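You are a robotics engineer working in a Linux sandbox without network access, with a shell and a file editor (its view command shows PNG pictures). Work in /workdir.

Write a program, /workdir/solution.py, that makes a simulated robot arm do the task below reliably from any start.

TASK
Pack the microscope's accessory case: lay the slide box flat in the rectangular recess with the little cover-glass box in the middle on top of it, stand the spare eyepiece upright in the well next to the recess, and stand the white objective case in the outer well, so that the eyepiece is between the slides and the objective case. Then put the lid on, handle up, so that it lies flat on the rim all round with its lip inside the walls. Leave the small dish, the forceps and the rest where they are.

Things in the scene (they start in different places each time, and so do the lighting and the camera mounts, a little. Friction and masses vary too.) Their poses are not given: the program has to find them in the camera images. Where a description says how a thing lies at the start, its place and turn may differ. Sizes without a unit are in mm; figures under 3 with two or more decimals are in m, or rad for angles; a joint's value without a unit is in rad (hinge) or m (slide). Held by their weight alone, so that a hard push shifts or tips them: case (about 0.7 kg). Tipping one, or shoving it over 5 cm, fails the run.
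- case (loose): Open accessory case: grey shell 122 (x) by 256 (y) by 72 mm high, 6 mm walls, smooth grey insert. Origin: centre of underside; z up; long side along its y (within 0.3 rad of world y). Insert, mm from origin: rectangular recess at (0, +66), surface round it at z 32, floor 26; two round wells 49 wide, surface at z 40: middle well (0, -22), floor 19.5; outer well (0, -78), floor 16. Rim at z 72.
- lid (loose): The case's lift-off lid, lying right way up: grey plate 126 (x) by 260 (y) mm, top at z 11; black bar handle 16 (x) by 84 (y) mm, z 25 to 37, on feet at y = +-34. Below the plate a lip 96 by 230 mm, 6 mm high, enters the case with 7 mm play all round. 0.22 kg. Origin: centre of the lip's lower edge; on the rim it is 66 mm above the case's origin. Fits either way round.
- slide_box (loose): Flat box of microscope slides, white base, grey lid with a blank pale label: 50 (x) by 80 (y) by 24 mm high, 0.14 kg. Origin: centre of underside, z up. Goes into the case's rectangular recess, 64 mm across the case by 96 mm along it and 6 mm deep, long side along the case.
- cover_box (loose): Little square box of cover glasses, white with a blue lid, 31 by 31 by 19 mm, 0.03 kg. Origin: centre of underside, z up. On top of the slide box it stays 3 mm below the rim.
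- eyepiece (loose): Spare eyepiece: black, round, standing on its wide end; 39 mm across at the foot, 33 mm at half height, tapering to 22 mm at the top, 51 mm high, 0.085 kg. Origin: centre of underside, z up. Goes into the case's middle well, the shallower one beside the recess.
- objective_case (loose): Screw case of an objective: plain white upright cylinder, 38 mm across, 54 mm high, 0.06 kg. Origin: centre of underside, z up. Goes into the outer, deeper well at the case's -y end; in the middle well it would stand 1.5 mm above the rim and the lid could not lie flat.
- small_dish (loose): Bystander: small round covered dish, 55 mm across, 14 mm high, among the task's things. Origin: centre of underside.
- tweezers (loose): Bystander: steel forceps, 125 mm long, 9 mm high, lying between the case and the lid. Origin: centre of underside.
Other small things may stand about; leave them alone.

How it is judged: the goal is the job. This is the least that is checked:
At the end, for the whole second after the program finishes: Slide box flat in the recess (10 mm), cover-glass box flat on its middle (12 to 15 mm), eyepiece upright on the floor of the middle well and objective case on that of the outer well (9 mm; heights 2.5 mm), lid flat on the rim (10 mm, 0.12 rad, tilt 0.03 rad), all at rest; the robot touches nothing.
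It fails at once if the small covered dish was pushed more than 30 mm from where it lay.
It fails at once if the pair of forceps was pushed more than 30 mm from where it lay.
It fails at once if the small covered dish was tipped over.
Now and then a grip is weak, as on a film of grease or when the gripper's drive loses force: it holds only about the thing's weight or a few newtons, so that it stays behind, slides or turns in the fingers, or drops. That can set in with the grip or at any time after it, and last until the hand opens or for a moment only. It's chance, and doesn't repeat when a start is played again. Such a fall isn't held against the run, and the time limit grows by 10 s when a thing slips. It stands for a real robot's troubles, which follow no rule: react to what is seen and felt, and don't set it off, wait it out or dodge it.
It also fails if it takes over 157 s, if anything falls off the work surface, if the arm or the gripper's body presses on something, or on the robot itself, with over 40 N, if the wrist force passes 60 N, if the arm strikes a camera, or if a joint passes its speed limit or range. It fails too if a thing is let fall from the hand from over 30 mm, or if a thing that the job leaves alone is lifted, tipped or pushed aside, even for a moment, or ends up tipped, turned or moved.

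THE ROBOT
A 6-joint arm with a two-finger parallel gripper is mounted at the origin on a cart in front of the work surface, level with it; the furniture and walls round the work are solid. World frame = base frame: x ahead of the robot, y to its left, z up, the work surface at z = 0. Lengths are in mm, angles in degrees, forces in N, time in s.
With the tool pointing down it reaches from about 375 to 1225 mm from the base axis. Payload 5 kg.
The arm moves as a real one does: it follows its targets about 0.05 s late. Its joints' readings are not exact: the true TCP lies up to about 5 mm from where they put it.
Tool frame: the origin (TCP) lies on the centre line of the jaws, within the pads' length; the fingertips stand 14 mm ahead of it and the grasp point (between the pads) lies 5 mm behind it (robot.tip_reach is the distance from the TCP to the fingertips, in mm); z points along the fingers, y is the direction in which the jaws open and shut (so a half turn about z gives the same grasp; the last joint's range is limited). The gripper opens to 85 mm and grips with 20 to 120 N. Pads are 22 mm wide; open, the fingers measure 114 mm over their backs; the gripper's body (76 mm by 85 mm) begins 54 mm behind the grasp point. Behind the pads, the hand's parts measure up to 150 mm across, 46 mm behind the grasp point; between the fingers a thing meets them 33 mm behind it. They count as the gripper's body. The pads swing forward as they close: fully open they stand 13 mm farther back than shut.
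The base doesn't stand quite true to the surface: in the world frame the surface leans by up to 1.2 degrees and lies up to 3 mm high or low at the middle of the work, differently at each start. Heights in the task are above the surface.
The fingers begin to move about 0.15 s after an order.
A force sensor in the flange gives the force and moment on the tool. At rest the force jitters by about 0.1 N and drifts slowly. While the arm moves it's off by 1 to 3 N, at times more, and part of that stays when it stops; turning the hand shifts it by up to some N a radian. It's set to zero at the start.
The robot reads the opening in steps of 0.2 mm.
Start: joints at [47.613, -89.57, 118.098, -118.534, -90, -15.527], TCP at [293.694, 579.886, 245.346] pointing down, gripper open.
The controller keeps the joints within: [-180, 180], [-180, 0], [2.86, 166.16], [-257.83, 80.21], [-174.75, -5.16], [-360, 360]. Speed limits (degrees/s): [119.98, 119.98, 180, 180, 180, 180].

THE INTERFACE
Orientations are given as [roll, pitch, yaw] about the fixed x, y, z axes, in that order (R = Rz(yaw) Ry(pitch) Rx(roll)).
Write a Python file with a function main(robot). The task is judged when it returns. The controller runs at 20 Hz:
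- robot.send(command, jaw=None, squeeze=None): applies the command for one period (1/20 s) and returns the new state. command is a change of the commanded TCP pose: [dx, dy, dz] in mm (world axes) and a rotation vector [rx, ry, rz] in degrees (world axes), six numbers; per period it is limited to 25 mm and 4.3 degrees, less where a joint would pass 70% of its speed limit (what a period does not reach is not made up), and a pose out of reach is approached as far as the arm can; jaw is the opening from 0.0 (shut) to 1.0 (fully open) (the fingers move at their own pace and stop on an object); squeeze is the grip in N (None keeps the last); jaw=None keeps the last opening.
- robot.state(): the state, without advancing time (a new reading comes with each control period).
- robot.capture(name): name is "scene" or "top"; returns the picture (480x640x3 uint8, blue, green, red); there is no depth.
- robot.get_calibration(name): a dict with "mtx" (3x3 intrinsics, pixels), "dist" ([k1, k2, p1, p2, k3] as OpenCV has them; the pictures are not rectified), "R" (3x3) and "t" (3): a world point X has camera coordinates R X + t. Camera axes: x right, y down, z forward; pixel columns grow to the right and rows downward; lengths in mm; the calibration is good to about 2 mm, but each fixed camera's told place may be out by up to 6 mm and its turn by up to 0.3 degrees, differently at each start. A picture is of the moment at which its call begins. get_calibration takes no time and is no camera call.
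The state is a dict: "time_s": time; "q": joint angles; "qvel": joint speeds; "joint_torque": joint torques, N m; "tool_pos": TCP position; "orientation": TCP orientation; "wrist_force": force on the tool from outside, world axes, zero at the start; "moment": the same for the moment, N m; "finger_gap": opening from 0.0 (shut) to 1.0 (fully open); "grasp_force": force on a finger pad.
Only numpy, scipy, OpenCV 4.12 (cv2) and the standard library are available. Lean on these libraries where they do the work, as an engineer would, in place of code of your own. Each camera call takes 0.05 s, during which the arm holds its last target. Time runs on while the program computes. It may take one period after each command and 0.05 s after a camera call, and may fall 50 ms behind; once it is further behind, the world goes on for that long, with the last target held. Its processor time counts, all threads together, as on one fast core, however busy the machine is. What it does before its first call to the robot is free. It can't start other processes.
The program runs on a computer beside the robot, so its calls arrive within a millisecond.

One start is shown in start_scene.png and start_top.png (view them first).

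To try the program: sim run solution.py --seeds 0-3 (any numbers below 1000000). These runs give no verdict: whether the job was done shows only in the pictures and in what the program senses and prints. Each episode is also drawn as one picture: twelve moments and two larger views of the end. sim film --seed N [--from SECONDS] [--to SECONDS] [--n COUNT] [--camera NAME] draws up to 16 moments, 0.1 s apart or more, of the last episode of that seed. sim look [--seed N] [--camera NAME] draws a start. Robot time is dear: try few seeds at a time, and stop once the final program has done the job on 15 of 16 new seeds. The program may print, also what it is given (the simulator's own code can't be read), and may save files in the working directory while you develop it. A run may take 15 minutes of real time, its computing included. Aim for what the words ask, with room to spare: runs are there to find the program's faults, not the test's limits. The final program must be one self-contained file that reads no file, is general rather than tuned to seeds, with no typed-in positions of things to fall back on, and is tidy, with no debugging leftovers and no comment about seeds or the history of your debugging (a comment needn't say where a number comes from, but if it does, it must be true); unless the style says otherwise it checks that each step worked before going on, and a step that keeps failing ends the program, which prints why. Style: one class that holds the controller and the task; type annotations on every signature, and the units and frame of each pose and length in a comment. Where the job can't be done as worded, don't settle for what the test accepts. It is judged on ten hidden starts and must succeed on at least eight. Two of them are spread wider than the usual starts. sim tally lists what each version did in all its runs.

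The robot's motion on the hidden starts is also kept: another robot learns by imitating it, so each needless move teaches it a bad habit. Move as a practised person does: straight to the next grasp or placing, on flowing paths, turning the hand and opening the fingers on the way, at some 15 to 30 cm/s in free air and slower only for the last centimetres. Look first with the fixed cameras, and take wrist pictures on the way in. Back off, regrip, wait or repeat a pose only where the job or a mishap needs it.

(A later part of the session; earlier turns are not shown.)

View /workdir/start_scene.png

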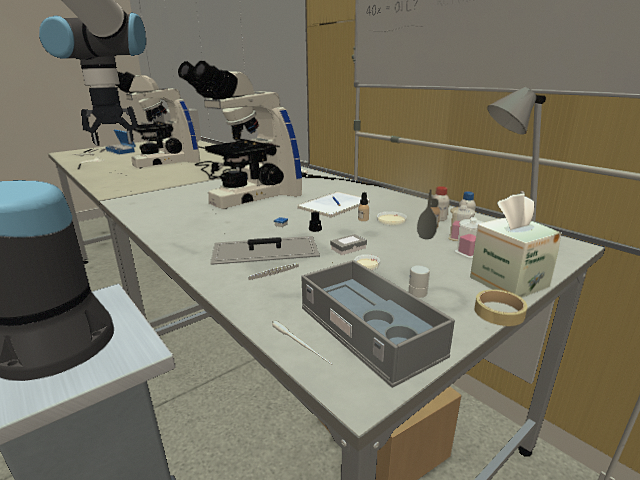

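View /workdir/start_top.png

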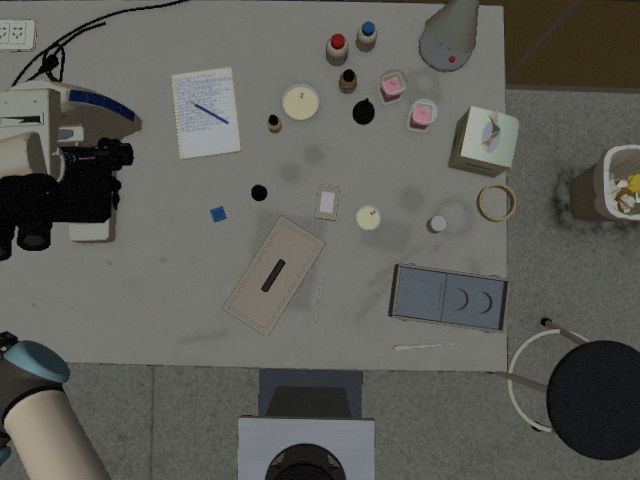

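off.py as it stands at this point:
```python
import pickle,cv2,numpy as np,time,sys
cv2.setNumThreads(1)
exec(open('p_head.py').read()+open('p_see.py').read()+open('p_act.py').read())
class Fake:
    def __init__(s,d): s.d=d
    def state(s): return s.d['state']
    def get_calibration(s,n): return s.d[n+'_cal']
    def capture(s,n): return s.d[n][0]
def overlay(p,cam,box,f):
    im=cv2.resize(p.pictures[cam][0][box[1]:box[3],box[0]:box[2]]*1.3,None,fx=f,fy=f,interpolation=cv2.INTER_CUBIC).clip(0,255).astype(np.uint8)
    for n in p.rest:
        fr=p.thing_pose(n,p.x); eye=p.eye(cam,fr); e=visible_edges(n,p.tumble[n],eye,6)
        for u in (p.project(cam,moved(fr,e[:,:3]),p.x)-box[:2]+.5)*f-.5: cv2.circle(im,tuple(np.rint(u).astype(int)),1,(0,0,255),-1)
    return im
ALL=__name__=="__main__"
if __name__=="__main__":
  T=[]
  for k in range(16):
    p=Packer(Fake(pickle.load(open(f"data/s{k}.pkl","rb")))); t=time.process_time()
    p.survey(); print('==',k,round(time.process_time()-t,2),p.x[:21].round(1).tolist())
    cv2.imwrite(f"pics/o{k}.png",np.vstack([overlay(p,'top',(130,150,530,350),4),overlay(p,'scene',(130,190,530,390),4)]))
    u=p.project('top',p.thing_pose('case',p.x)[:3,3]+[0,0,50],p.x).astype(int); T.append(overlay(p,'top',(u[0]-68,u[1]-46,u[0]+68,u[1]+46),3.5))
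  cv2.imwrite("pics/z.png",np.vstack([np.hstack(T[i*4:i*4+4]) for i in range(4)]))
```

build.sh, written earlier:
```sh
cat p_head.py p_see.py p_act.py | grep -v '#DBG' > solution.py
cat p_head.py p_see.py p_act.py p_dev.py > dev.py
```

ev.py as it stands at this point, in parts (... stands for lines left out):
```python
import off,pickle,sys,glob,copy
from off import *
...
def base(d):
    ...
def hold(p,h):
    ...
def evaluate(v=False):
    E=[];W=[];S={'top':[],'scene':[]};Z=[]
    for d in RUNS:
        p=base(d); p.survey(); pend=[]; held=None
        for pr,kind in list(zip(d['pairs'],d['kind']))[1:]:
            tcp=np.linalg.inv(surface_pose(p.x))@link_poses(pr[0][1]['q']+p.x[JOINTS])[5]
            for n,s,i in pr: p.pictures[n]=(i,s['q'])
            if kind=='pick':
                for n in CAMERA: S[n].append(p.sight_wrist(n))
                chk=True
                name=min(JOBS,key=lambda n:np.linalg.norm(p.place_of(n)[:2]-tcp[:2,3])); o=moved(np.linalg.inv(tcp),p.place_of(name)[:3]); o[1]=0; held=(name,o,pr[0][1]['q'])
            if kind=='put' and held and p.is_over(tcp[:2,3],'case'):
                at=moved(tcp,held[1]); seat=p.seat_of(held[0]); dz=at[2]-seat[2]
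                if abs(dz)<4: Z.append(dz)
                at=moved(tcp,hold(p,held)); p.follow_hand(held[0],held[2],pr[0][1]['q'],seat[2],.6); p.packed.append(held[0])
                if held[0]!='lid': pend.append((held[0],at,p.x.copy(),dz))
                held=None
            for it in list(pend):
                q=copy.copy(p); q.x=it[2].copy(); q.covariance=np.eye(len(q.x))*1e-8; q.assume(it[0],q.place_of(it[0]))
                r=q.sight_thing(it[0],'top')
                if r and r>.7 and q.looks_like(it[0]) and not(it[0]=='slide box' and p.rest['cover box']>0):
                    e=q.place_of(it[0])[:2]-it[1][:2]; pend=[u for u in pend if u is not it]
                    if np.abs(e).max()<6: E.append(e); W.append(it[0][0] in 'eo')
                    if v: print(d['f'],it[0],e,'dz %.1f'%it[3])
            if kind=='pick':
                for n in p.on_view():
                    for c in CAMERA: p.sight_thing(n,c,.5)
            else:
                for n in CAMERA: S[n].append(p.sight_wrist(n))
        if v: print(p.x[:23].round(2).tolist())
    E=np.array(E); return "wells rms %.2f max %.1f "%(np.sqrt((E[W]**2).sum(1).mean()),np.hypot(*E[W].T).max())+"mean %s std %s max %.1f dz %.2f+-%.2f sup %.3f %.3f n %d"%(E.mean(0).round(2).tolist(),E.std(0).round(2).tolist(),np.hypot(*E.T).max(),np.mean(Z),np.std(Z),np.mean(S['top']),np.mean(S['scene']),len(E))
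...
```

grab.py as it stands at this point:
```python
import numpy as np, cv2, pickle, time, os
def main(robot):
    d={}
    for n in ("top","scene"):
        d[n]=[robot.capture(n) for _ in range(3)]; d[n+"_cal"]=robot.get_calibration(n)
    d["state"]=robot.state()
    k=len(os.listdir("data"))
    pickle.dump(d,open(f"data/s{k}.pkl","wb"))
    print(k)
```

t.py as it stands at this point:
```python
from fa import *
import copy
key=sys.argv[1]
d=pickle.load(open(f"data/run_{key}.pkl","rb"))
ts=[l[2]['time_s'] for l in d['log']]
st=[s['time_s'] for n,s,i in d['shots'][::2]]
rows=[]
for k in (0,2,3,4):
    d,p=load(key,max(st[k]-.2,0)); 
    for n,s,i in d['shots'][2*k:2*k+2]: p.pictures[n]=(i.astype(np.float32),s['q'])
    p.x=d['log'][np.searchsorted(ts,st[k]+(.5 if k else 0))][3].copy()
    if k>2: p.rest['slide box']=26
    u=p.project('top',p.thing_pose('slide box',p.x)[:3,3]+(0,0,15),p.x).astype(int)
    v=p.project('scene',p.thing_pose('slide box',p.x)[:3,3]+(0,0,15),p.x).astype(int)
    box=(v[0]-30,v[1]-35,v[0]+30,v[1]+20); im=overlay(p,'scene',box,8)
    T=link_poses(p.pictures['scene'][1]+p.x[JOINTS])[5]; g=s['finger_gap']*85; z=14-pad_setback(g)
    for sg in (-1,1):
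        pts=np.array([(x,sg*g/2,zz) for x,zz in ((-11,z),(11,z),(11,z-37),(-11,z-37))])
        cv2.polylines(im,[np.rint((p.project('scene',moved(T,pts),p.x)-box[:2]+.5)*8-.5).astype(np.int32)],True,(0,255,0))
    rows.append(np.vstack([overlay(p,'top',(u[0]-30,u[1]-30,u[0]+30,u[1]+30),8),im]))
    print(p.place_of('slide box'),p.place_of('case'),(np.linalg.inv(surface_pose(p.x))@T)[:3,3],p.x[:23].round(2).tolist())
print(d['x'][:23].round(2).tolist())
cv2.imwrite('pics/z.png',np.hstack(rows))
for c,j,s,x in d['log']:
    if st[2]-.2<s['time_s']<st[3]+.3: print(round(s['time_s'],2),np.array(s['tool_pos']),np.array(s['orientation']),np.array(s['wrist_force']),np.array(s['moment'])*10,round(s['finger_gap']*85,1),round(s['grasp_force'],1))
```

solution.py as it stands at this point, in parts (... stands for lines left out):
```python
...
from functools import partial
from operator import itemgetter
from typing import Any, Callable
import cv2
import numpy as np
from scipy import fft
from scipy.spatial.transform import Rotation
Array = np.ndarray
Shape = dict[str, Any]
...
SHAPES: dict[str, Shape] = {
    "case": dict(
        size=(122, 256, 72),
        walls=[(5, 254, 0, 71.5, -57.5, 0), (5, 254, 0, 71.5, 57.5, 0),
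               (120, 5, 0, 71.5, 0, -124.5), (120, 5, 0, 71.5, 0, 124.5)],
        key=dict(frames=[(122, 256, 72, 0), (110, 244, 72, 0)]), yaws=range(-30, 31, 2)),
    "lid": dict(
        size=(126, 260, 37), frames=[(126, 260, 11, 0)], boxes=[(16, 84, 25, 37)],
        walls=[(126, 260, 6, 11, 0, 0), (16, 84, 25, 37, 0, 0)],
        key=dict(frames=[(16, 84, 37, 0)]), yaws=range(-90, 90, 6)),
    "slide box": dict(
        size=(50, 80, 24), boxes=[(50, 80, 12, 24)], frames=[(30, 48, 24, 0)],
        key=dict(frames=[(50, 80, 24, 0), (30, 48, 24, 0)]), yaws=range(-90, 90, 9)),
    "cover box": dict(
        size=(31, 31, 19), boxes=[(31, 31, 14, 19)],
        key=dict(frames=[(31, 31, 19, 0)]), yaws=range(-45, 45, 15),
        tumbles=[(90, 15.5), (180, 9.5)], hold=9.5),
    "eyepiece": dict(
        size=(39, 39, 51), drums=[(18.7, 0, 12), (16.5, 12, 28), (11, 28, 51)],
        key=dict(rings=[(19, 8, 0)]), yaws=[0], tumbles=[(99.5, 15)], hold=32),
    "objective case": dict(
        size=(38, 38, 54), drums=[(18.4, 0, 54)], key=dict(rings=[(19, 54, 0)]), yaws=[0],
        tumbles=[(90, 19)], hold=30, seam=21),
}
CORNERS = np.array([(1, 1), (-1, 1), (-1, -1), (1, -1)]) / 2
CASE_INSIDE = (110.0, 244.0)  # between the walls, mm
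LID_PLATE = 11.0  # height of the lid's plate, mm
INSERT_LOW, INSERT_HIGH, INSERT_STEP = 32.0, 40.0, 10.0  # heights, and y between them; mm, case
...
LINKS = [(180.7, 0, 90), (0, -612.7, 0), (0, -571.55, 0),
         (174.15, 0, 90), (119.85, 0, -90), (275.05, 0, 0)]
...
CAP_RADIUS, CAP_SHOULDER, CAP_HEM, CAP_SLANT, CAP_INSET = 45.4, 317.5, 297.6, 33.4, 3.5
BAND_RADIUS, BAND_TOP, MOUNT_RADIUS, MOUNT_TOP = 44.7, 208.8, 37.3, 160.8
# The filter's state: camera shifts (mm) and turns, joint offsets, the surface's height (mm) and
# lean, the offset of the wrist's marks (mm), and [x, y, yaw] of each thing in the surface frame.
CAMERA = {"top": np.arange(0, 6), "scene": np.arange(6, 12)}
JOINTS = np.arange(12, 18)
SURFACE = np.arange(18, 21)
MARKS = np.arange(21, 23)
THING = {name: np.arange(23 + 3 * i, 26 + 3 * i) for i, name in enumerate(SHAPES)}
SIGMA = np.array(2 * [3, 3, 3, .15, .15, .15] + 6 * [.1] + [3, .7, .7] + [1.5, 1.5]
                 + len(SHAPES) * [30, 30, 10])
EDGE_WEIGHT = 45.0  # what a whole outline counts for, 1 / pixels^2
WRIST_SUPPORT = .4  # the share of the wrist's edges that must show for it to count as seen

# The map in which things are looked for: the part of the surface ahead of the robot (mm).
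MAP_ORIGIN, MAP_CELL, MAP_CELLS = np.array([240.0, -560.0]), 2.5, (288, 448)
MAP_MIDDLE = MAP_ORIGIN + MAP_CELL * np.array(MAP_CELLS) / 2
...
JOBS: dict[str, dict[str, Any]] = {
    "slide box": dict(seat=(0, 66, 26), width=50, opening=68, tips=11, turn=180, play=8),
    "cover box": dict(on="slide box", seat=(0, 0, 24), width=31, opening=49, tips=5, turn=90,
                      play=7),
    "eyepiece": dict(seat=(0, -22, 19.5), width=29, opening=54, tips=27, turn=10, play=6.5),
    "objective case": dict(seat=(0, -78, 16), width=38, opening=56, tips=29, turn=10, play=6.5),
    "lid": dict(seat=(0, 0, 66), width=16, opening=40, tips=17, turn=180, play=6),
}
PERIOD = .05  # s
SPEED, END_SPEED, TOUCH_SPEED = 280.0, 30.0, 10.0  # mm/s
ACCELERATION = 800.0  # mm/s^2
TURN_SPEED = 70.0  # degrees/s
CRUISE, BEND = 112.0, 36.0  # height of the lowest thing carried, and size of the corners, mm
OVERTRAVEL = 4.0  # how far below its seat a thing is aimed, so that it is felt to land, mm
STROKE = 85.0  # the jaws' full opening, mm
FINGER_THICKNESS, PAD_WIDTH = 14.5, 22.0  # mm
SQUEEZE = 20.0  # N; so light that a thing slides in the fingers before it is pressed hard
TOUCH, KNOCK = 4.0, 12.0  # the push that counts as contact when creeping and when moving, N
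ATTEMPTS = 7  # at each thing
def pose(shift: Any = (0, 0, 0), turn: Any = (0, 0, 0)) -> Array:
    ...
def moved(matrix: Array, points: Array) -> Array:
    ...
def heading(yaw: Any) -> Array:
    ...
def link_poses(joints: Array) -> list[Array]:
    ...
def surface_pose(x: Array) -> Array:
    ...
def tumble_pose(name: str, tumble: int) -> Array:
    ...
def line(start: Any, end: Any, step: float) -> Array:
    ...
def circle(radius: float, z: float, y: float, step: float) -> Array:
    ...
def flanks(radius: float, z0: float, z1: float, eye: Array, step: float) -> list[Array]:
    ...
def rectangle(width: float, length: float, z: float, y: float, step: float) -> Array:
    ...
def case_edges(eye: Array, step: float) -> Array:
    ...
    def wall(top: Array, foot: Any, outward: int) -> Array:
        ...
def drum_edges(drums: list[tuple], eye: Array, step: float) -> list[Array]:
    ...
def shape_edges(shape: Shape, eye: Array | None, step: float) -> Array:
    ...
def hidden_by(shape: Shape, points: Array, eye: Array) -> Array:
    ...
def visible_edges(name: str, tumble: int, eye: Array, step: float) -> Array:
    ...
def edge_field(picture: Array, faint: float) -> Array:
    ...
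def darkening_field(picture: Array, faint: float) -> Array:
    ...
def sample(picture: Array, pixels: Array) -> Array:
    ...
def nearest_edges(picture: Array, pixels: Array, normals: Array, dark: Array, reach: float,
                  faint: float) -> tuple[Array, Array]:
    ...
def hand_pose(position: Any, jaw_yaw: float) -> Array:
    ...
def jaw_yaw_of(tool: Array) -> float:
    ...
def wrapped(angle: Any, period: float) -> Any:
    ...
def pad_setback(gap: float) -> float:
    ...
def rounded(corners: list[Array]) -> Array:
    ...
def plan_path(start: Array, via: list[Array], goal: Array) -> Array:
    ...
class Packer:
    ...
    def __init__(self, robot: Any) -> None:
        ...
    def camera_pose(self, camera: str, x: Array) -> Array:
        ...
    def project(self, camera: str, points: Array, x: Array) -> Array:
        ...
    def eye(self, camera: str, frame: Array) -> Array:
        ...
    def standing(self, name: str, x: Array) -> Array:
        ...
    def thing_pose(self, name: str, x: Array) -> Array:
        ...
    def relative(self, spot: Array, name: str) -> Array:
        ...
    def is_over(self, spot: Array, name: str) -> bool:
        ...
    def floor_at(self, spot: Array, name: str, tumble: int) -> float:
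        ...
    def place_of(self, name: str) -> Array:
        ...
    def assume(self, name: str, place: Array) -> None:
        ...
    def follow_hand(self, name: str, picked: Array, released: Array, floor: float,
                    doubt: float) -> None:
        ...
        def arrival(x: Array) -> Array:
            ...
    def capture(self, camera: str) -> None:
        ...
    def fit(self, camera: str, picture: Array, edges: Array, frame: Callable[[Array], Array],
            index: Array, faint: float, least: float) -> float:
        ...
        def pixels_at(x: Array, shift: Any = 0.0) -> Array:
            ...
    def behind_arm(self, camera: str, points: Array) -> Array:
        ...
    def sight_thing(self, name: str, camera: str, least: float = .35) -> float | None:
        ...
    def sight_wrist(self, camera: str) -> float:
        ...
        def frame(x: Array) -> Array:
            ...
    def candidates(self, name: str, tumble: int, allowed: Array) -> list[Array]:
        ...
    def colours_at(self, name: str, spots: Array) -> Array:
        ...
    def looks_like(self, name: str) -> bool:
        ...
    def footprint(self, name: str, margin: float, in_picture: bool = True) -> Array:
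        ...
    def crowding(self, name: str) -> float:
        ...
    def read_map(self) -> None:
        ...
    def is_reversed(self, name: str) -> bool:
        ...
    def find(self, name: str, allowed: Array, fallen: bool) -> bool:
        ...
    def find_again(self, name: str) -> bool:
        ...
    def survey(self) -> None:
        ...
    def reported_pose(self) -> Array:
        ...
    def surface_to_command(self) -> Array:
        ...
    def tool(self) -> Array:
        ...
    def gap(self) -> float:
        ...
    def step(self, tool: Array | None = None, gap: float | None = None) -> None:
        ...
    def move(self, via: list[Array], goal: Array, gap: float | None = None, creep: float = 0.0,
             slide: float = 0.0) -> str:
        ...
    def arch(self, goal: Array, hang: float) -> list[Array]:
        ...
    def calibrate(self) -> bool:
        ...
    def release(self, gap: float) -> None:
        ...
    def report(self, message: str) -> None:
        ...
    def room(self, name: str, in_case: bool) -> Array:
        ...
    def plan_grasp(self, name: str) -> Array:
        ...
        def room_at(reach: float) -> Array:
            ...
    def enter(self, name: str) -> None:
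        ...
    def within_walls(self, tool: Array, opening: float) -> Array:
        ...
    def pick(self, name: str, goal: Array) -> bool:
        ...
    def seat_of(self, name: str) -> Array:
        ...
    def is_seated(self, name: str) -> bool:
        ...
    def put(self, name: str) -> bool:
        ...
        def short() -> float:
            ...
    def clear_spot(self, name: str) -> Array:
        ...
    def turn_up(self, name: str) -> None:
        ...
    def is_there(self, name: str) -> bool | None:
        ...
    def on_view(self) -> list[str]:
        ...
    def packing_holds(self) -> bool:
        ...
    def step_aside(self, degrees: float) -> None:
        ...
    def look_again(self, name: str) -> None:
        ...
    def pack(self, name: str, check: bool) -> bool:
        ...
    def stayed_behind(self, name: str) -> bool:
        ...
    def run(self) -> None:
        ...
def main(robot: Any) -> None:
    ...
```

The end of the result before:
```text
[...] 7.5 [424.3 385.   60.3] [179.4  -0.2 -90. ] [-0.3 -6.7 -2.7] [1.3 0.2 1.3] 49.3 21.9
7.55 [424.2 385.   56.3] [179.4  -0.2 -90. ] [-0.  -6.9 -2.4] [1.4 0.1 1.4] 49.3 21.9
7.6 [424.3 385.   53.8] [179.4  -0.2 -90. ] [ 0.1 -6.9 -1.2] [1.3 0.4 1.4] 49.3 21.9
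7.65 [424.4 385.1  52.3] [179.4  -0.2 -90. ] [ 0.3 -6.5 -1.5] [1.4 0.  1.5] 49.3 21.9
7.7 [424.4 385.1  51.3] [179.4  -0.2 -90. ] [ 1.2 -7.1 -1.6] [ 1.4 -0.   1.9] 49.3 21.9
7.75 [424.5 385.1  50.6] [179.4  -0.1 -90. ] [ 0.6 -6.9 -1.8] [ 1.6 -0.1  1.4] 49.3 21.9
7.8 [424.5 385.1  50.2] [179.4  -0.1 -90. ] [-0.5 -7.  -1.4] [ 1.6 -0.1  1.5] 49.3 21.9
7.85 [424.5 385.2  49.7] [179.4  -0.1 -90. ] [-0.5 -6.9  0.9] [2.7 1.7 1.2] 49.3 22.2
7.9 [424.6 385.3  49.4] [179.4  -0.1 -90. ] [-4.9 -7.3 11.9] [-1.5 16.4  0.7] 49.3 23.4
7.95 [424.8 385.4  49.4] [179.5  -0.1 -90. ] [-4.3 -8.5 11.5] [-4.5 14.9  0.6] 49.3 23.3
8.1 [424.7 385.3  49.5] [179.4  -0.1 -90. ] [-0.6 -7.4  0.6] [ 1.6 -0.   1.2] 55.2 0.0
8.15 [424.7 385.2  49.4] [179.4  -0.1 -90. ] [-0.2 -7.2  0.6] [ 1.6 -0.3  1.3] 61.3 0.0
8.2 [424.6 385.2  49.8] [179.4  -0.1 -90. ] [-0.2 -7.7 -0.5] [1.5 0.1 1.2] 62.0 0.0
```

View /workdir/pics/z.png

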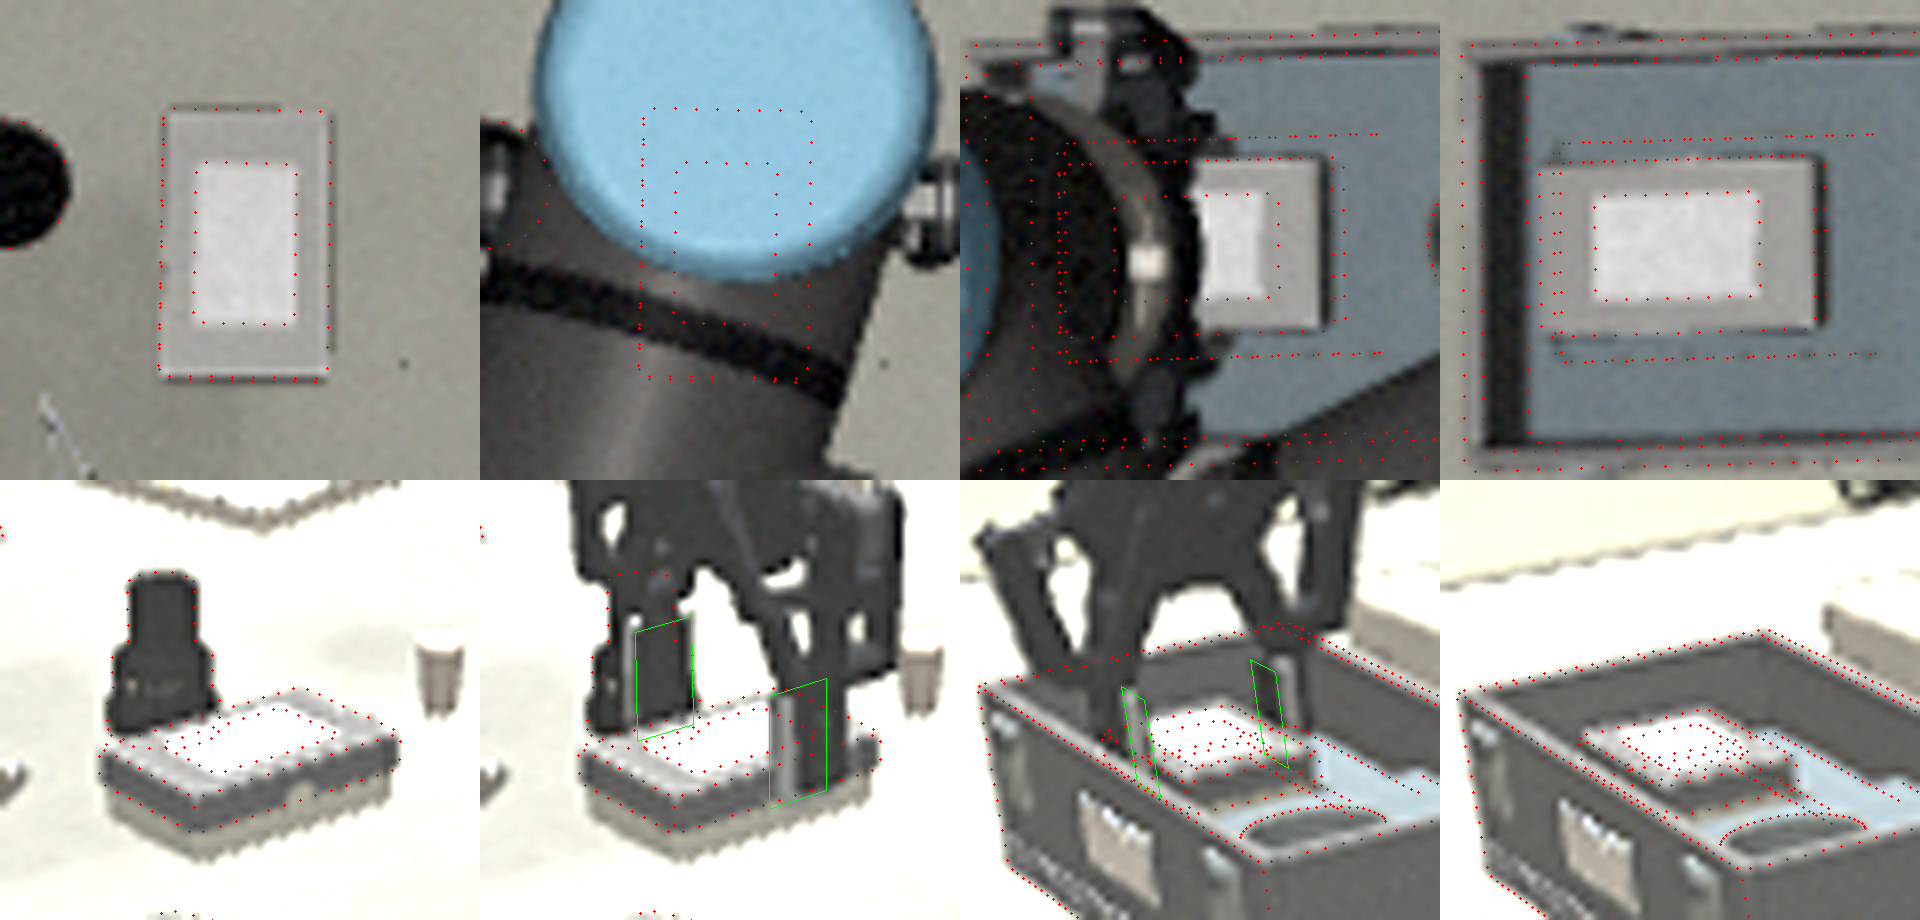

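```bash
cd /workdir; cat > ev2.py <<'E'
from ev import *
import ev
def first(d,extra):
    p=base(d); p.survey(); q0=None
    for k,(pr,kind) in list(enumerate(zip(d['pairs'],d['kind'])))[1:]:
        for n,s,i in pr: p.pictures[n]=(i,s['q'])
        if kind=='put':
            if extra:
                for n in CAMERA: p.sight_wrist(n)
            tcp=np.linalg.inv(surface_pose(p.x))@link_poses(pr[0][1]['q']+p.x[JOINTS])[5]
            at=moved(tcp,hold(p,('slide box',0,q0))); dz=at[2]-26
            p.assume('slide box',np.r_[at[:2],26,p.place_of('case')[3]]); break
        for n in CAMERA: p.sight_wrist(n)
        if kind=='pick': q0=pr[0][1]['q']
    for pr in d['pairs'][k+1:k+2]:
        for n,s,i in pr: p.pictures[n]=(i,s['q'])
        p.covariance=np.eye(len(p.x))*1e-8; p.assume('slide box',p.place_of('slide box'))
        r=p.sight_thing('slide box','top')
        if r and r>.6: return np.r_[p.place_of('slide box')[:2]-at[:2],dz]
R=[d for d in RUNS if 'put' in d['kind'][:4] and first(d,0) is not None]
def score(v=False):
    out=''
    for extra in (0,1):
        E=np.array([e for d in R if (e:=first(d,extra)) is not None])
        if v: print(np.column_stack([[int(d['f']) for d in R],E]))
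        out+=" | mean %s rms %.2f max %.1f zrms %.2f"%(E.mean(0).round(1),np.sqrt((E[:,:2]**2).sum(1).mean()),np.hypot(*E[:,:2].T).max(),np.sqrt((E[:,2]**2).mean()))
    return out
if __name__=="__main__":
    print(score(True))
    S=off.SIGMA; S0=S.copy()
    for nm,idx,vs in (('marks',MARKS,(.2,.7)),('joints',JOINTS,(.05,.2)),('camshift',[0,1,2,6,7,8],(2,4.5)),('camturn',[3,4,5,9,10,11],(.1,.25))):
        for v in vs: S[idx]=v; print(nm,v,score()); S[:]=S0
    for k,dv in dict(CAP_RADIUS=1,CAP_SHOULDER=3,CAP_HEM=4,CAP_INSET=1.5,BAND_RADIUS=1,BAND_TOP=1.5,MOUNT_TOP=1.5,EDGE_WEIGHT=25).items():
        old=getattr(off,k)
        for v in (old-dv,old+dv): setattr(off,k,v); print(k,v,score())
        setattr(off,k,old)
E
OMP_NUM_THREADS=1 python3 ev2.py
```

```text
[[63691.      1.9    -0.1    -0.4]
 [65068.      2.5    -2.3     1.8]
 [68092.      0.6     7.6     0.5]
 [74065.      1.7     0.2     1.8]
 [86458.      3.1    -4.3     1.5]]
[[63691.      1.8     0.3    -0. ]
 [65068.      2.5    -2.3     2. ]
 [68092.      0.2     5.9     0.3]
 [74065.      1.2    -0.4     1.6]
 [86458.      3.4    -4.1     1.8]]
 | mean [2.  0.2 1. ] rms 4.59 max 7.7 zrms 1.35 | mean [ 1.8 -0.1  1.1] rms 3.99 max 5.9 zrms 1.40
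marks 0.2  | mean [ 1.5 -0.2  1. ] rms 3.68 max 5.6 zrms 1.31 | mean [ 1.  -0.4  1.1] rms 2.86 max 4.3 zrms 1.39
marks 0.7  | mean [ 1.6 -0.1  1. ] rms 3.90 max 6.1 zrms 1.32 | mean [ 1.2 -0.2  1.1] rms 3.30 max 4.9 zrms 1.41
joints 0.05  | mean [2.2 0.2 1. ] rms 4.89 max 8.0 zrms 1.34 | mean [ 2.2 -0.1  1.2] rms 4.43 max 6.4 zrms 1.43
joints 0.2  | mean [1.6 0.4 1.1] rms 4.25 max 7.5 zrms 1.38 | mean [ 1.3 -0.1  1.1] rms 3.37 max 5.2 zrms 1.42
camshift 2  | mean [1.7 0.1 1. ] rms 4.26 max 7.1 zrms 1.34 | mean [ 1.6 -0.2  1.1] rms 3.66 max 5.3 zrms 1.36
camshift 4.5  | mean [2.1 0.3 0.9] rms 4.87 max 8.2 zrms 1.29 | mean [ 2.  -0.   1.1] rms 4.23 max 6.3 zrms 1.37
camturn 0.1  | mean [2.3 0.5 1. ] rms 5.38 max 9.3 zrms 1.31 | mean [2.3 0.  1.1] rms 4.69 max 7.1 zrms 1.34
camturn 0.25  | mean [1.2 0.3 1. ] rms 3.14 max 5.6 zrms 1.37 | mean [1.1 0.2 1.2] rms 2.83 max 4.8 zrms 1.53
CAP_RADIUS 44.4  | mean [1.9 0.2 1. ] rms 4.51 max 7.5 zrms 1.34 | mean [ 1.9 -0.1  1.2] rms 4.00 max 5.8 zrms 1.46
CAP_RADIUS 46.4  | mean [2.  0.2 1. ] rms 4.63 max 7.7 zrms 1.35 | mean [ 1.8 -0.2  1.1] rms 4.02 max 6.0 zrms 1.38
CAP_SHOULDER 314.5  | mean [1.7 0.1 1. ] rms 4.38 max 7.5 zrms 1.34 | mean [ 1.9 -0.2  1.2] rms 3.88 max 5.5 zrms 1.48
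CAP_SHOULDER 320.5  | mean [2.1 0.4 1.1] rms 4.74 max 7.9 zrms 1.35 | mean [ 1.7 -0.1  1.1] rms 4.07 max 6.2 zrms 1.36
CAP_HEM 293.6  | mean [1.8 0.2 1. ] rms 4.48 max 7.6 zrms 1.34 | mean [ 1.9 -0.1  1.2] rms 3.92 max 5.6 zrms 1.44
CAP_HEM 301.6  | mean [2.  0.3 1. ] rms 4.64 max 7.7 zrms 1.35 | mean [ 1.8 -0.1  1.1] rms 4.06 max 6.2 zrms 1.39
CAP_INSET 2.0  | mean [2.3 0.5 1.1] rms 4.95 max 8.2 zrms 1.36 | mean [2.1 0.2 1.2] rms 4.41 max 7.1 zrms 1.44
CAP_INSET 5.0  | mean [1.6 0.  1. ] rms 4.24 max 7.2 zrms 1.33 | mean [ 1.6 -0.3  1.1] rms 3.71 max 5.3 zrms 1.41
BAND_RADIUS 43.7  | mean [1.9 0.2 1.1] rms 4.55 max 7.6 zrms 1.37 | mean [ 1.8 -0.1  1.1] rms 4.03 max 6.0 zrms 1.39
BAND_RADIUS 45.7  | mean [2.  0.4 1. ] rms 4.55 max 7.7 zrms 1.32 | mean [1.8 0.  1.2] rms 3.91 max 5.9 zrms 1.45
BAND_TOP 207.3  | mean [1.9 0.3 1. ] rms 4.56 max 7.7 zrms 1.28 | mean [ 1.7 -0.1  1.3] rms 3.95 max 6.0 zrms 1.52
BAND_TOP 210.3  | mean [2.  0.3 1.1] rms 4.60 max 7.6 zrms 1.43 | mean [ 1.9 -0.2  1.1] rms 3.97 max 5.7 zrms 1.38
MOUNT_TOP 159.3  | mean [1.9 0.3 1. ] rms 4.53 max 7.6 zrms 1.27 | mean [ 1.7 -0.1  1. ] rms 3.93 max 5.9 zrms 1.26
MOUNT_TOP 162.3  | mean [2.  0.2 1.1] rms 4.62 max 7.7 zrms 1.43 | mean [ 1.9 -0.1  1.3] rms 4.01 max 5.8 zrms 1.62
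EDGE_WEIGHT 20.0  | mean [2.1 0.2 1. ] rms 4.81 max 8.2 zrms 1.38 | mean [ 1.9 -0.1  1. ] rms 4.11 max 6.2 zrms 1.38
EDGE_WEIGHT 70.0  | mean [1.8 0.3 1. ] rms 4.37 max 7.4 zrms 1.33 | mean [ 1.8 -0.   1.2] rms 3.82 max 5.9 zrms 1.44
```

```bash
cd /workdir; sed -i 's/np.abs(e).max()<6/np.abs(e).max()<9/' ev.py; sed -i "s/for pr in d\['pairs'\]\[k+1:k+2\]/for pr in d['pairs'][k+1:k+5]/; s/d\['kind'\]\[:4\]/d['kind'][:8]/" ev2.py; cat > ev3.py <<'E'
from ev2 import *
print([(d['f'],d['kind'][:7]) for d in RUNS])
S=off.SIGMA; S0=S.copy(); print(score(True))
for m,j,cs,ct in ((1.5,.1,3,.15),(.3,.1,3,.15),(.3,.1,3,.25),(.3,.17,3,.25),(.3,.1,3,.35),(.05,.1,3,.25),(.7,.1,3,.25),(.3,.17,2.3,.25),(.3,.17,3,.35)):
    S[MARKS]=m;S[JOINTS]=j;S[[0,1,2,6,7,8]]=cs;S[[3,4,5,9,10,11]]=ct
    print(m,j,cs,ct,score(),'\n     ',evaluate())
E
OMP_NUM_THREADS=1 python3 ev3.py
```

```text
[('52136', [None, None, None, 'pick', 'put', 'pick', 'put']), ('58354', [None, None, None, 'pick', 'put', 'pick', 'put']), ('61314', [None, None, None, 'pick', 'put', 'pick', 'put']), ('63691', [None, None, 'pick', 'put', 'pick', 'put', 'pick']), ('65068', [None, None, 'pick', 'put', 'pick', 'put', None]), ('68092', [None, None, 'pick', 'put', 'pick', 'put', 'pick']), ('68321', [None, None, None, 'pick', 'put', 'pick', 'put']), ('74065', [None, None, 'pick', 'put', 'pick', 'put', 'pick']), ('74103', [None, None, None, 'pick', 'put', 'pick', 'put']), ('84254', [None, None, None, 'pick', 'put', 'pick', 'put']), ('86458', [None, None, 'pick', 'put', 'pick', 'put', 'pick']), ('90346', [None, None, None, 'pick', 'put', 'pick', 'put'])]
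[[52136.      2.4     0.2     1.8]
 [58354.      1.6    -2.6     0.3]
 [61314.     -0.7    -0.8     0.2]
 [63691.      1.9    -0.1    -0.4]
 [65068.      2.5    -2.3     1.8]
 [68092.      0.6     7.6     0.5]
 [68321.      0.7     0.1     0.2]
 [74065.      1.7     0.2     1.8]
 [74103.      1.4    -2.5    -0.7]
 [84254.      1.1     1.4     0.1]
 [86458.      3.1    -4.3     1.5]
 [90346.     -0.6    -0.3     0.7]]
[[52136.      2.3     0.8     1.9]
 [58354.      1.9    -2.5     0.5]
 [61314.     -0.8    -0.5     0.2]
 [63691.      1.8     0.3    -0. ]
 [65068.      2.5    -2.3     2. ]
 [68092.      0.2     5.9     0.3]
 [68321.      0.7     0.1     0.2]
 [74065.      1.2    -0.4     1.6]
 [74103.      1.1    -2.      0.3]
 [84254.      1.5     0.2     0. ]
 [86458.      3.4    -4.1     1.8]
 [90346.     -0.4    -0.2     0.7]]
 | mean [ 1.3 -0.3  0.6] rms 3.34 max 7.7 zrms 1.06 | mean [ 1.3 -0.4  0.8] rms 2.95 max 5.9 zrms 1.10
1.5 0.1 3 0.15  | mean [ 1.3 -0.3  0.6] rms 3.34 max 7.7 zrms 1.06 | mean [ 1.3 -0.4  0.8] rms 2.95 max 5.9 zrms 1.10 
      wells rms 0.58 max 1.3 mean [0.49, -0.04] std [0.88, 1.71] max 7.7 dz 0.08+-1.26 sup 0.735 0.719 n 38
0.3 0.1 3 0.15  | mean [ 1.  -0.6  0.6] rms 2.80 max 5.6 zrms 1.03 | mean [ 0.7 -0.5  0.8] rms 2.21 max 4.4 zrms 1.09 
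      wells rms 0.60 max 1.5 mean [0.38, -0.22] std [0.8, 1.4] max 5.6 dz 0.07+-1.23 sup 0.734 0.718 n 38
0.3 0.1 3 0.25  | mean [ 0.8 -0.6  0.6] rms 2.09 max 3.4 zrms 1.04 | mean [ 0.5 -0.4  0.8] rms 1.75 max 3.4 zrms 1.14 
      wells rms 1.87 max 7.4 mean [0.33, 0.01] std [0.78, 1.62] max 7.4 dz 0.07+-1.22 sup 0.734 0.719 n 38
0.3 0.17 3 0.25  | mean [ 0.8 -0.3  0.6] rms 2.18 max 4.7 zrms 1.09 | mean [ 0.4 -0.4  0.8] rms 1.62 max 3.3 zrms 1.17 
      wells rms 0.51 max 0.9 mean [0.2, -0.1] std [0.69, 1.13] max 4.7 dz 0.09+-1.26 sup 0.735 0.720 n 38
0.3 0.1 3 0.35  | mean [ 0.8 -0.5  0.6] rms 2.09 max 3.9 zrms 0.95 | mean [ 0.4 -0.4  0.8] rms 1.68 max 3.3 zrms 1.08 
      wells rms 0.59 max 1.6 mean [0.25, -0.14] std [0.68, 1.06] max 3.9 dz 0.05+-1.22 sup 0.734 0.718 n 38
0.05 0.1 3 0.25  | mean [ 0.8 -0.5  0.6] rms 2.19 max 4.1 zrms 1.04 | mean [ 0.4 -0.4  0.8] rms 1.73 max 3.3 zrms 1.14 
      wells rms 0.62 max 1.7 mean [0.29, -0.21] std [0.72, 1.03] max 3.3 dz 0.07+-1.22 sup 0.734 0.718 n 38
0.7 0.1 3 0.25  | mean [ 0.9 -0.4  0.6] rms 2.31 max 4.9 zrms 1.05 | mean [ 0.6 -0.3  0.8] rms 1.84 max 3.7 zrms 1.16 
      wells rms 0.56 max 1.4 mean [0.31, -0.13] std [0.69, 1.17] max 4.9 dz 0.08+-1.24 sup 0.735 0.719 n 38
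0.3 0.17 2.3 0.25  | mean [ 0.7 -0.4  0.6] rms 2.00 max 3.8 zrms 1.11 | mean [ 0.3 -0.4  0.8] rms 1.59 max 3.1 zrms 1.18 
      wells rms 1.86 max 7.4 mean [0.22, 0.09] std [0.76, 1.54] max 7.4 dz 0.09+-1.27 sup 0.734 0.719 n 38
0.3 0.17 3 0.35  | mean [ 0.7 -0.4  0.6] rms 1.97 max 3.9 zrms 1.00 | mean [ 0.3 -0.3  0.8] rms 1.54 max 3.1 zrms 1.11 
      wells rms 0.51 max 0.9 mean [0.19, -0.06] std [0.66, 1.02] max 3.9 dz 0.08+-1.25 sup 0.735 0.720 n 38
```

```bash
cd /workdir; cat > sv.py <<'E'
import off,pickle,sys
from off import *
off.print=lambda *a,**k:None
R=[]
for k in range(16):
    p=Packer(Fake(pickle.load(open(f"data/s{k}.pkl","rb")))); p.survey()
    R.append([p.project('top',p.thing_pose(n,p.x)[:3,3],p.x) for n in SHAPES]+[p.project('scene',p.thing_pose(n,p.x)[:3,3],p.x) for n in SHAPES]+[p.x[SURFACE][1:]])
np.save(sys.argv[1],np.array(R))
E
export OMP_NUM_THREADS=1; python3 sv.py a.npy
sed -i 's/SIGMA = np.array(2 \* \[3, 3, 3, .15, .15, .15\] + 6 \* \[.1\] + \[3, .7, .7\] + \[1.5, 1.5\]/SIGMA = np.array(2 * [3, 3, 3, .3, .3, .3] + 6 * [.15] + [3, .7, .7] + [.3, .3]/' p_head.py; sh build.sh; grep -n "^SIGMA" solution.py; python3 sv.py b.npy
python3 -c "
import numpy as np; a,b=np.load('a.npy'),np.load('b.npy'); print(np.abs(a-b).max((0,2)).round(2))"
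python3 -c "
from ev2 import *
print(score(True)); print(evaluate(True))" | grep -v "^\[[-0-9]"; rm a.npy b.npy
```

```text
78:SIGMA = np.array(2 * [3, 3, 3, .3, .3, .3] + 6 * [.15] + [3, .7, .7] + [.3, .3]
[0.12 1.19 0.29 0.09 0.04 0.13 0.15 0.67 0.12 0.13 0.17 0.16 0.24]
[[52136.      1.8    -0.3     1.8]
 [58354.      1.7    -2.4     0.2]
 [61314.     -0.2    -0.      0.2]
 [63691.      1.     -0.2    -0.5]
 [65068.      1.4    -1.3     1.6]
 [68092.     -0.5     4.      0.4]
 [68321.      0.      0.3    -0. ]
 [74065.     -0.3    -1.7     1.1]
 [74103.      1.6    -3.2    -0.6]
 [84254.      0.2     1.1     0.3]
 [86458.      1.8    -1.3     1.9]
 [90346.     -0.2    -0.8     0.7]]
[[52136.      1.      0.1     2. ]
 [58354.      1.5    -2.      0.6]
 [61314.     -0.5    -0.6     0.1]
 [63691.      0.5     0.1    -0. ]
 [65068.      1.1    -1.      1.9]
 [68092.     -1.      3.1     0.2]
 [68321.      0.      0.3    -0. ]
 [74065.     -0.3    -1.6     1.2]
 [74103.      0.6    -2.5     0.4]
 [84254.      0.2     0.9     0.2]
 [86458.      1.1    -0.7     2.3]
 [90346.     -0.4    -0.9     0.7]]
 | mean [ 0.7 -0.5  0.6] rms 2.15 max 4.0 zrms 0.99 | mean [ 0.3 -0.4  0.8] rms 1.69 max 3.3 zrms 1.14
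52136 slide box [ 1.8 -0.3] dz 1.9
58354 slide box [ 1.7 -2.4] dz 0.2
58354 cover box [ 0.1 -0.3] dz 0.4
58354 eyepiece [ 0.2 -1. ] dz 0.4
58354 objective case [0.  0.3] dz 0.7
61314 slide box [-0.2  0. ] dz 0.4
61314 cover box [ 0.1 -0.3] dz 0.1
61314 eyepiece [ 0.  -0.2] dz 0.4
61314 objective case [ 0.6 -0.6] dz -3.5
63691 slide box [ 1.  -0.2] dz -0.1
63691 cover box [-0.4  1.1] dz -0.3
63691 objective case [-0.2  0.2] dz 0.1
65068 slide box [ 1.4 -1.3] dz 1.8
68092 slide box [-0.5  4.5] dz 0.7
68092 cover box [-0.6 -1.1] dz -4.3
68092 eyepiece [-0.4 -0.1] dz -0.5
68092 objective case [ 0.2 -0.3] dz -0.6
68321 slide box [0.  0.3] dz 0.1
68321 cover box [-0.3 -0.5] dz -0.6
68321 eyepiece [ 0.3 -0.7] dz -1.2
68321 objective case [-0.1  0.4] dz -0.8
74065 slide box [-0.2 -1.6] dz 1.2
74065 cover box [-0.8  1.4] dz 0.9
74065 eyepiece [-4.7 21.6] dz -3.4
74103 slide box [ 1.6 -3.2] dz -0.5
74103 cover box [-0.3  0.8] dz 0.6
74103 eyepiece [-0.2  0.8] dz 0.6
74103 objective case [0.1 0.3] dz -0.1
84254 slide box [0.2 1.1] dz 0.4
84254 cover box [-1.4  0. ] dz -0.0
84254 eyepiece [ 0.4 -0.4] dz -0.1
84254 objective case [-0.1  0.3] dz -2.0
86458 slide box [ 1.8 -1.3] dz 2.1
86458 cover box [0. 0.] dz -1.0
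86458 eyepiece [ 0.7 -0. ] dz 0.6
86458 objective case [ 0.1 -0. ] dz 1.5
90346 cover box [0.  0.2] dz 0.7
90346 eyepiece [0.2 0.2] dz 0.3
90346 objective case [ 0.2 -0. ] dz 0.0
wells rms 0.52 max 1.0 mean [0.19, -0.11] std [0.7, 1.17] max 4.6 dz 0.08+-1.24 sup 0.735 0.720 n 38
```

```bash
cd /workdir; sim run solution.py --seeds 120-127
```

```text
seed 120: ran (34.92 s, 0.37 s of it while the program computed)
  peaks (forces smoothed over 0.04 s; joint_speed as a share of its limit): {'wrist_N': 13.84, 'joint_speed': 0.36}
  printed:
      7.6 s: the slide box is set down
     14.6 s: the cover box is set down
     20.7 s: the eyepiece is set down
     27.5 s: the objective case is set down
     33.0 s: the lid is set down
     33.5 s: done; mm from their seats: slide box 1.7, cover box 0.9, eyepiece 0.8, objective case 0.9, lid 0.4
seed 121: ran (37.26 s, 0.36 s of it while the program computed)
  peaks (forces smoothed over 0.04 s; joint_speed as a share of its limit): {'wrist_N': 18.8, 'joint_speed': 0.48}
  printed:
      6.9 s: the slide box is set down, after a weak grip
     14.8 s: the cover box is set down
     18.3 s: the eyepiece has slipped out of the fingers
     23.0 s: the eyepiece is set down
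     29.4 s: the objective case is set down
     35.3 s: the lid is set down
     35.9 s: done; mm from their seats: slide box 2.1, cover box 1.2, eyepiece 1.5, objective case 1.0, lid 0.5
seed 122: ran (37.58 s, 0.38 s of it while the program computed)
  peaks (forces smoothed over 0.04 s; joint_speed as a share of its limit): {'wrist_N': 14.97, 'joint_speed': 0.41}
  printed:
      9.4 s: the slide box is set down, after a weak grip
     17.2 s: the cover box is set down
     23.1 s: the eyepiece is set down
     29.2 s: the objective case is set down
     35.6 s: the lid is set down
     36.2 s: done; mm from their seats: slide box 2.1, cover box 1.4, eyepiece 1.2, objective case 1.1, lid 0.4
seed 123: ran (32.07 s, 0.37 s of it while the program computed)
  peaks (forces smoothed over 0.04 s; joint_speed as a share of its limit): {'wrist_N': 17.14, 'joint_speed': 0.54}
  printed:
      6.9 s: the slide box is set down
     12.4 s: the cover box is set down
     17.4 s: the eyepiece is set down
     23.1 s: the objective case is set down
     30.1 s: the lid is set down
     30.7 s: done; mm from their seats: slide box 2.0, cover box 0.9, eyepiece 0.4, objective case 0.5, lid 0.5
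seed 124: stopped at 4.75 s: the force at the wrist passed 60 N (4.75 s, 0.29 s of it while the program computed)
  peaks (forces smoothed over 0.04 s; joint_speed as a share of its limit): {'wrist_N': 81.62, 'joint_speed': 0.3}
seed 125: ran (35.4 s, 0.35 s of it while the program computed)
  peaks (forces smoothed over 0.04 s; joint_speed as a share of its limit): {'wrist_N': 14.19, 'joint_speed': 0.49}
  printed:
      7.8 s: the slide box is set down
     14.8 s: the cover box is set down
     21.3 s: the eyepiece is set down
     26.4 s: the objective case is set down
     33.5 s: the lid is set down
     34.0 s: done; mm from their seats: slide box 2.0, cover box 1.3, eyepiece 0.3, objective case 1.1, lid 0.3
seed 126: ran (34.77 s, 0.37 s of it while the program computed)
  peaks (forces smoothed over 0.04 s; joint_speed as a share of its limit): {'wrist_N': 14.21, 'joint_speed': 0.48}
  printed:
      8.9 s: the slide box is set down
     14.2 s: the cover box is set down
     20.4 s: the eyepiece is set down
     26.3 s: the objective case is set down
     32.8 s: the lid is set down
     33.4 s: done; mm from their seats: slide box 1.5, cover box 0.6, eyepiece 0.4, objective case 0.8, lid 0.3
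seed 127: ran (34.93 s, 0.38 s of it while the program computed)
  peaks (forces smoothed over 0.04 s; joint_speed as a share of its limit): {'wrist_N': 16.25, 'joint_speed': 0.47}
  printed:
     10.5 s: the slide box is set down, after a weak grip
     16.4 s: the cover box is set down, after a weak grip
     22.1 s: the eyepiece is set down
     27.0 s: the objective case is set down
     33.0 s: the lid is set down
     33.5 s: done; mm from their seats: slide box 2.9, cover box 0.8, eyepiece 0.3, objective case 0.4, lid 0.3
seed 120 drawn, picture: /workdir/pics/film_56_120.png
seed 121 drawn, picture: /workdir/pics/film_56_121.png
seed 122 drawn, picture: /workdir/pics/film_56_122.png
seed 123 drawn, picture: /workdir/pics/film_56_123.png
seed 124 drawn, picture: /workdir/pics/film_56_124.png
seed 125 drawn, picture: /workdir/pics/film_56_125.png
seed 126 drawn, picture: /workdir/pics/film_56_126.png
seed 127 drawn, picture: /workdir/pics/film_56_127.png
8 run
```

View /workdir/pics/film_56_124.png

```bash
cd /workdir; cat grab.py; sed -n 1,8p off.py; sim look --seed 124 --camera top
```

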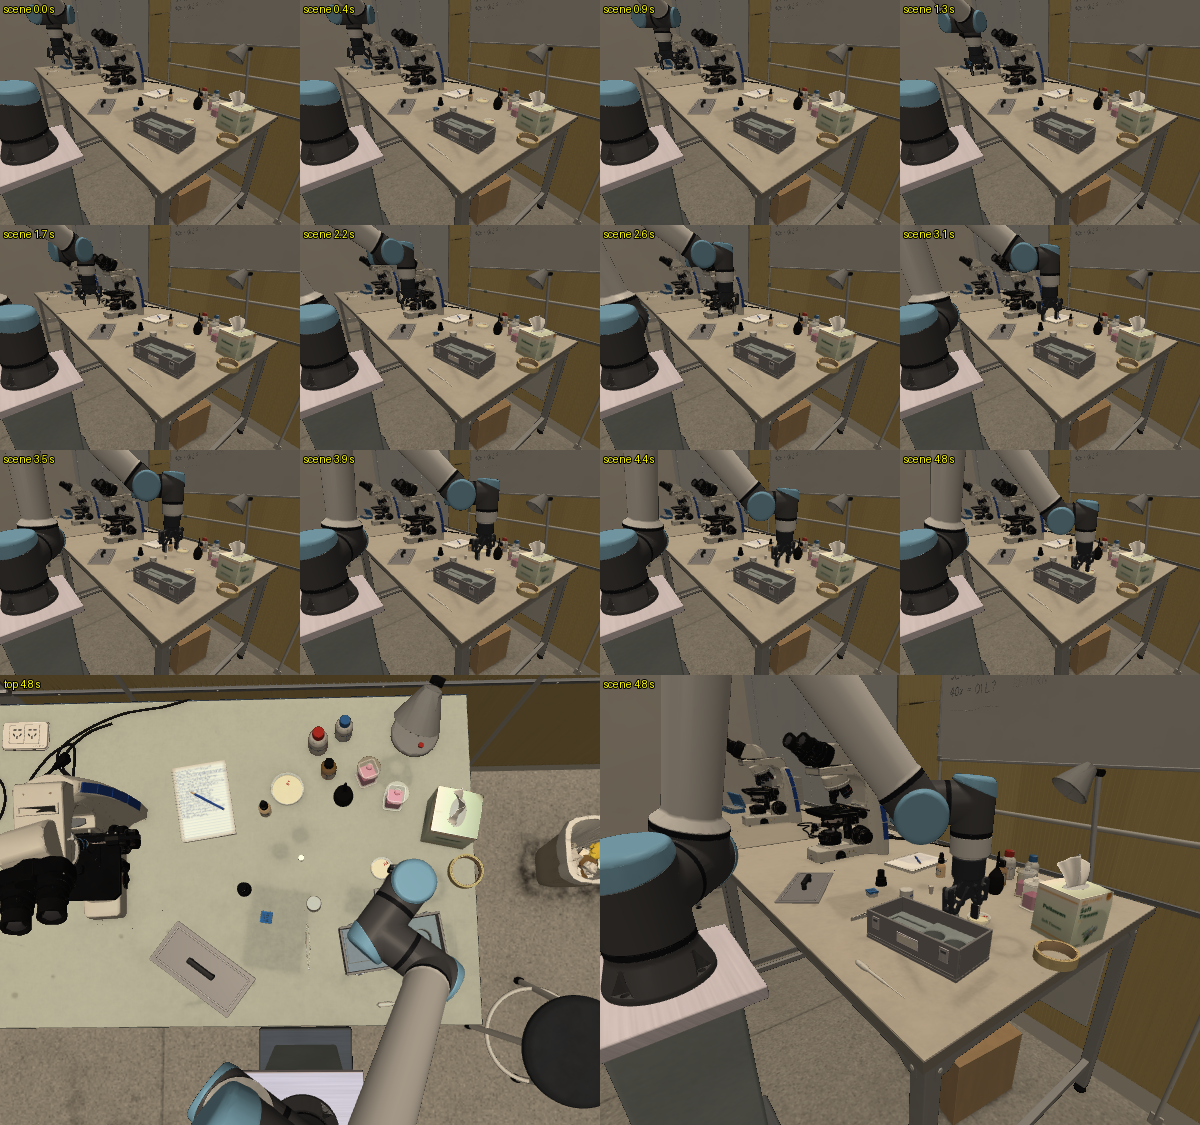

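```text
import numpy as np, cv2, pickle, time, os
def main(robot):
    d={}
    for n in ("top","scene"):
        d[n]=[robot.capture(n) for _ in range(3)]; d[n+"_cal"]=robot.get_calibration(n)
    d["state"]=robot.state()
    k=len(os.listdir("data"))
    pickle.dump(d,open(f"data/s{k}.pkl","wb"))
    print(k)
import pickle,cv2,numpy as np,time,sys
cv2.setNumThreads(1)
exec(open('p_head.py').read()+open('p_see.py').read()+open('p_act.py').read())
class Fake:
    def __init__(s,d): s.d=d
    def state(s): return s.d['state']
    def get_calibration(s,n): return s.d[n+'_cal']
    def capture(s,n): return s.d[n][0]
picture: /workdir/pics/look_2.png
```

```bash
cd /workdir; sed 's/k=len(os.listdir("data"))/k=124/' grab.py > grab2.py; sim run grab2.py --seeds 124 >/dev/null; cat > t.py <<'E'
import off
from off import *
off.ALL=True
np.set_printoptions(suppress=True,linewidth=200,precision=1,legacy='1.25')
p=Packer(Fake(pickle.load(open("data/s124.pkl","rb")))); p.survey(); print(p.x[:23].round(2).tolist())
for n in SHAPES: print(n,p.place_of(n))
u=p.project('top',p.thing_pose('slide box',p.x)[:3,3],p.x).astype(int);v=p.project('scene',p.thing_pose('slide box',p.x)[:3,3],p.x).astype(int)
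cv2.imwrite('pics/z.png',np.hstack([overlay(p,'top',(u[0]-60,u[1]-50,u[0]+60,u[1]+50),7),overlay(p,'scene',(v[0]-60,v[1]-50,v[0]+60,v[1]+50),7)]))
E
OMP_NUM_THREADS=1 python3 t.py; sim film --seed 124 --from 4.4 --to 4.75 --n 4 --camera scene
```

View /workdir/pics/z.png

```text
case [(0.73, array([ 485., -236.,    8.]), 0.0, 0), (0.35, array([ 476., -178.,    9.]), 0.0, 0), (0.07, array([906., -21.,   0.]), 0.0, 0)]
lid [(0.75, array([428., 257., -37.]), 0.0, 0), (0.24, array([614., 461., -90.]), 0.0, 0), (0.14, array([ 813., -342.,   78.]), 0.0, 0)]
slide box [(0.77, array([ 606., -238.,    0.]), 0.0, 0), (0.38, array([586., 516.,   2.]), 0.0, 0), (0.4, array([586., 515.,   2.]), 0.0, 0)]
cover box [(0.95, array([561.,  87., -10.]), 0.0, 0)]
eyepiece [(0.97, array([636., 147.,  -0.]), 0.0, 0), (0.37, array([970., -85.,  -0.]), 0.0, 0), (0.33, array([ 877., -121.,   -0.]), 0.0, 0)]
objective case [(0.79, array([592., -38.,   0.]), 0.0, 0), (0.32, array([ 866., -254.,   -0.]), 0.0, 0), (0.28, array([ 497., -299.,   -0.]), 40.0, 0)]
[-0.73, 1.45, -0.24, -0.17, -0.11, -0.05, 1.16, 0.85, 0.43, -0.2, 0.2, -0.06, -0.02, -0.02, -0.03, -0.01, -0.01, 0.0, 0.04, 0.33, 0.53, 0.01, -0.0]
case [ 479.6 -231.9    0.     8.4]
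lid [421.  260.4   0.  -36.9]
slide box [ 599.8 -234.6    0.     0.6]
cover box [553.7  90.3   0.   -9.8]
eyepiece [629.8 150.3   0.    0.1]
objective case [585.1 -34.9   0.    0. ]
picture: /workdir/pics/part_5_124.png
```

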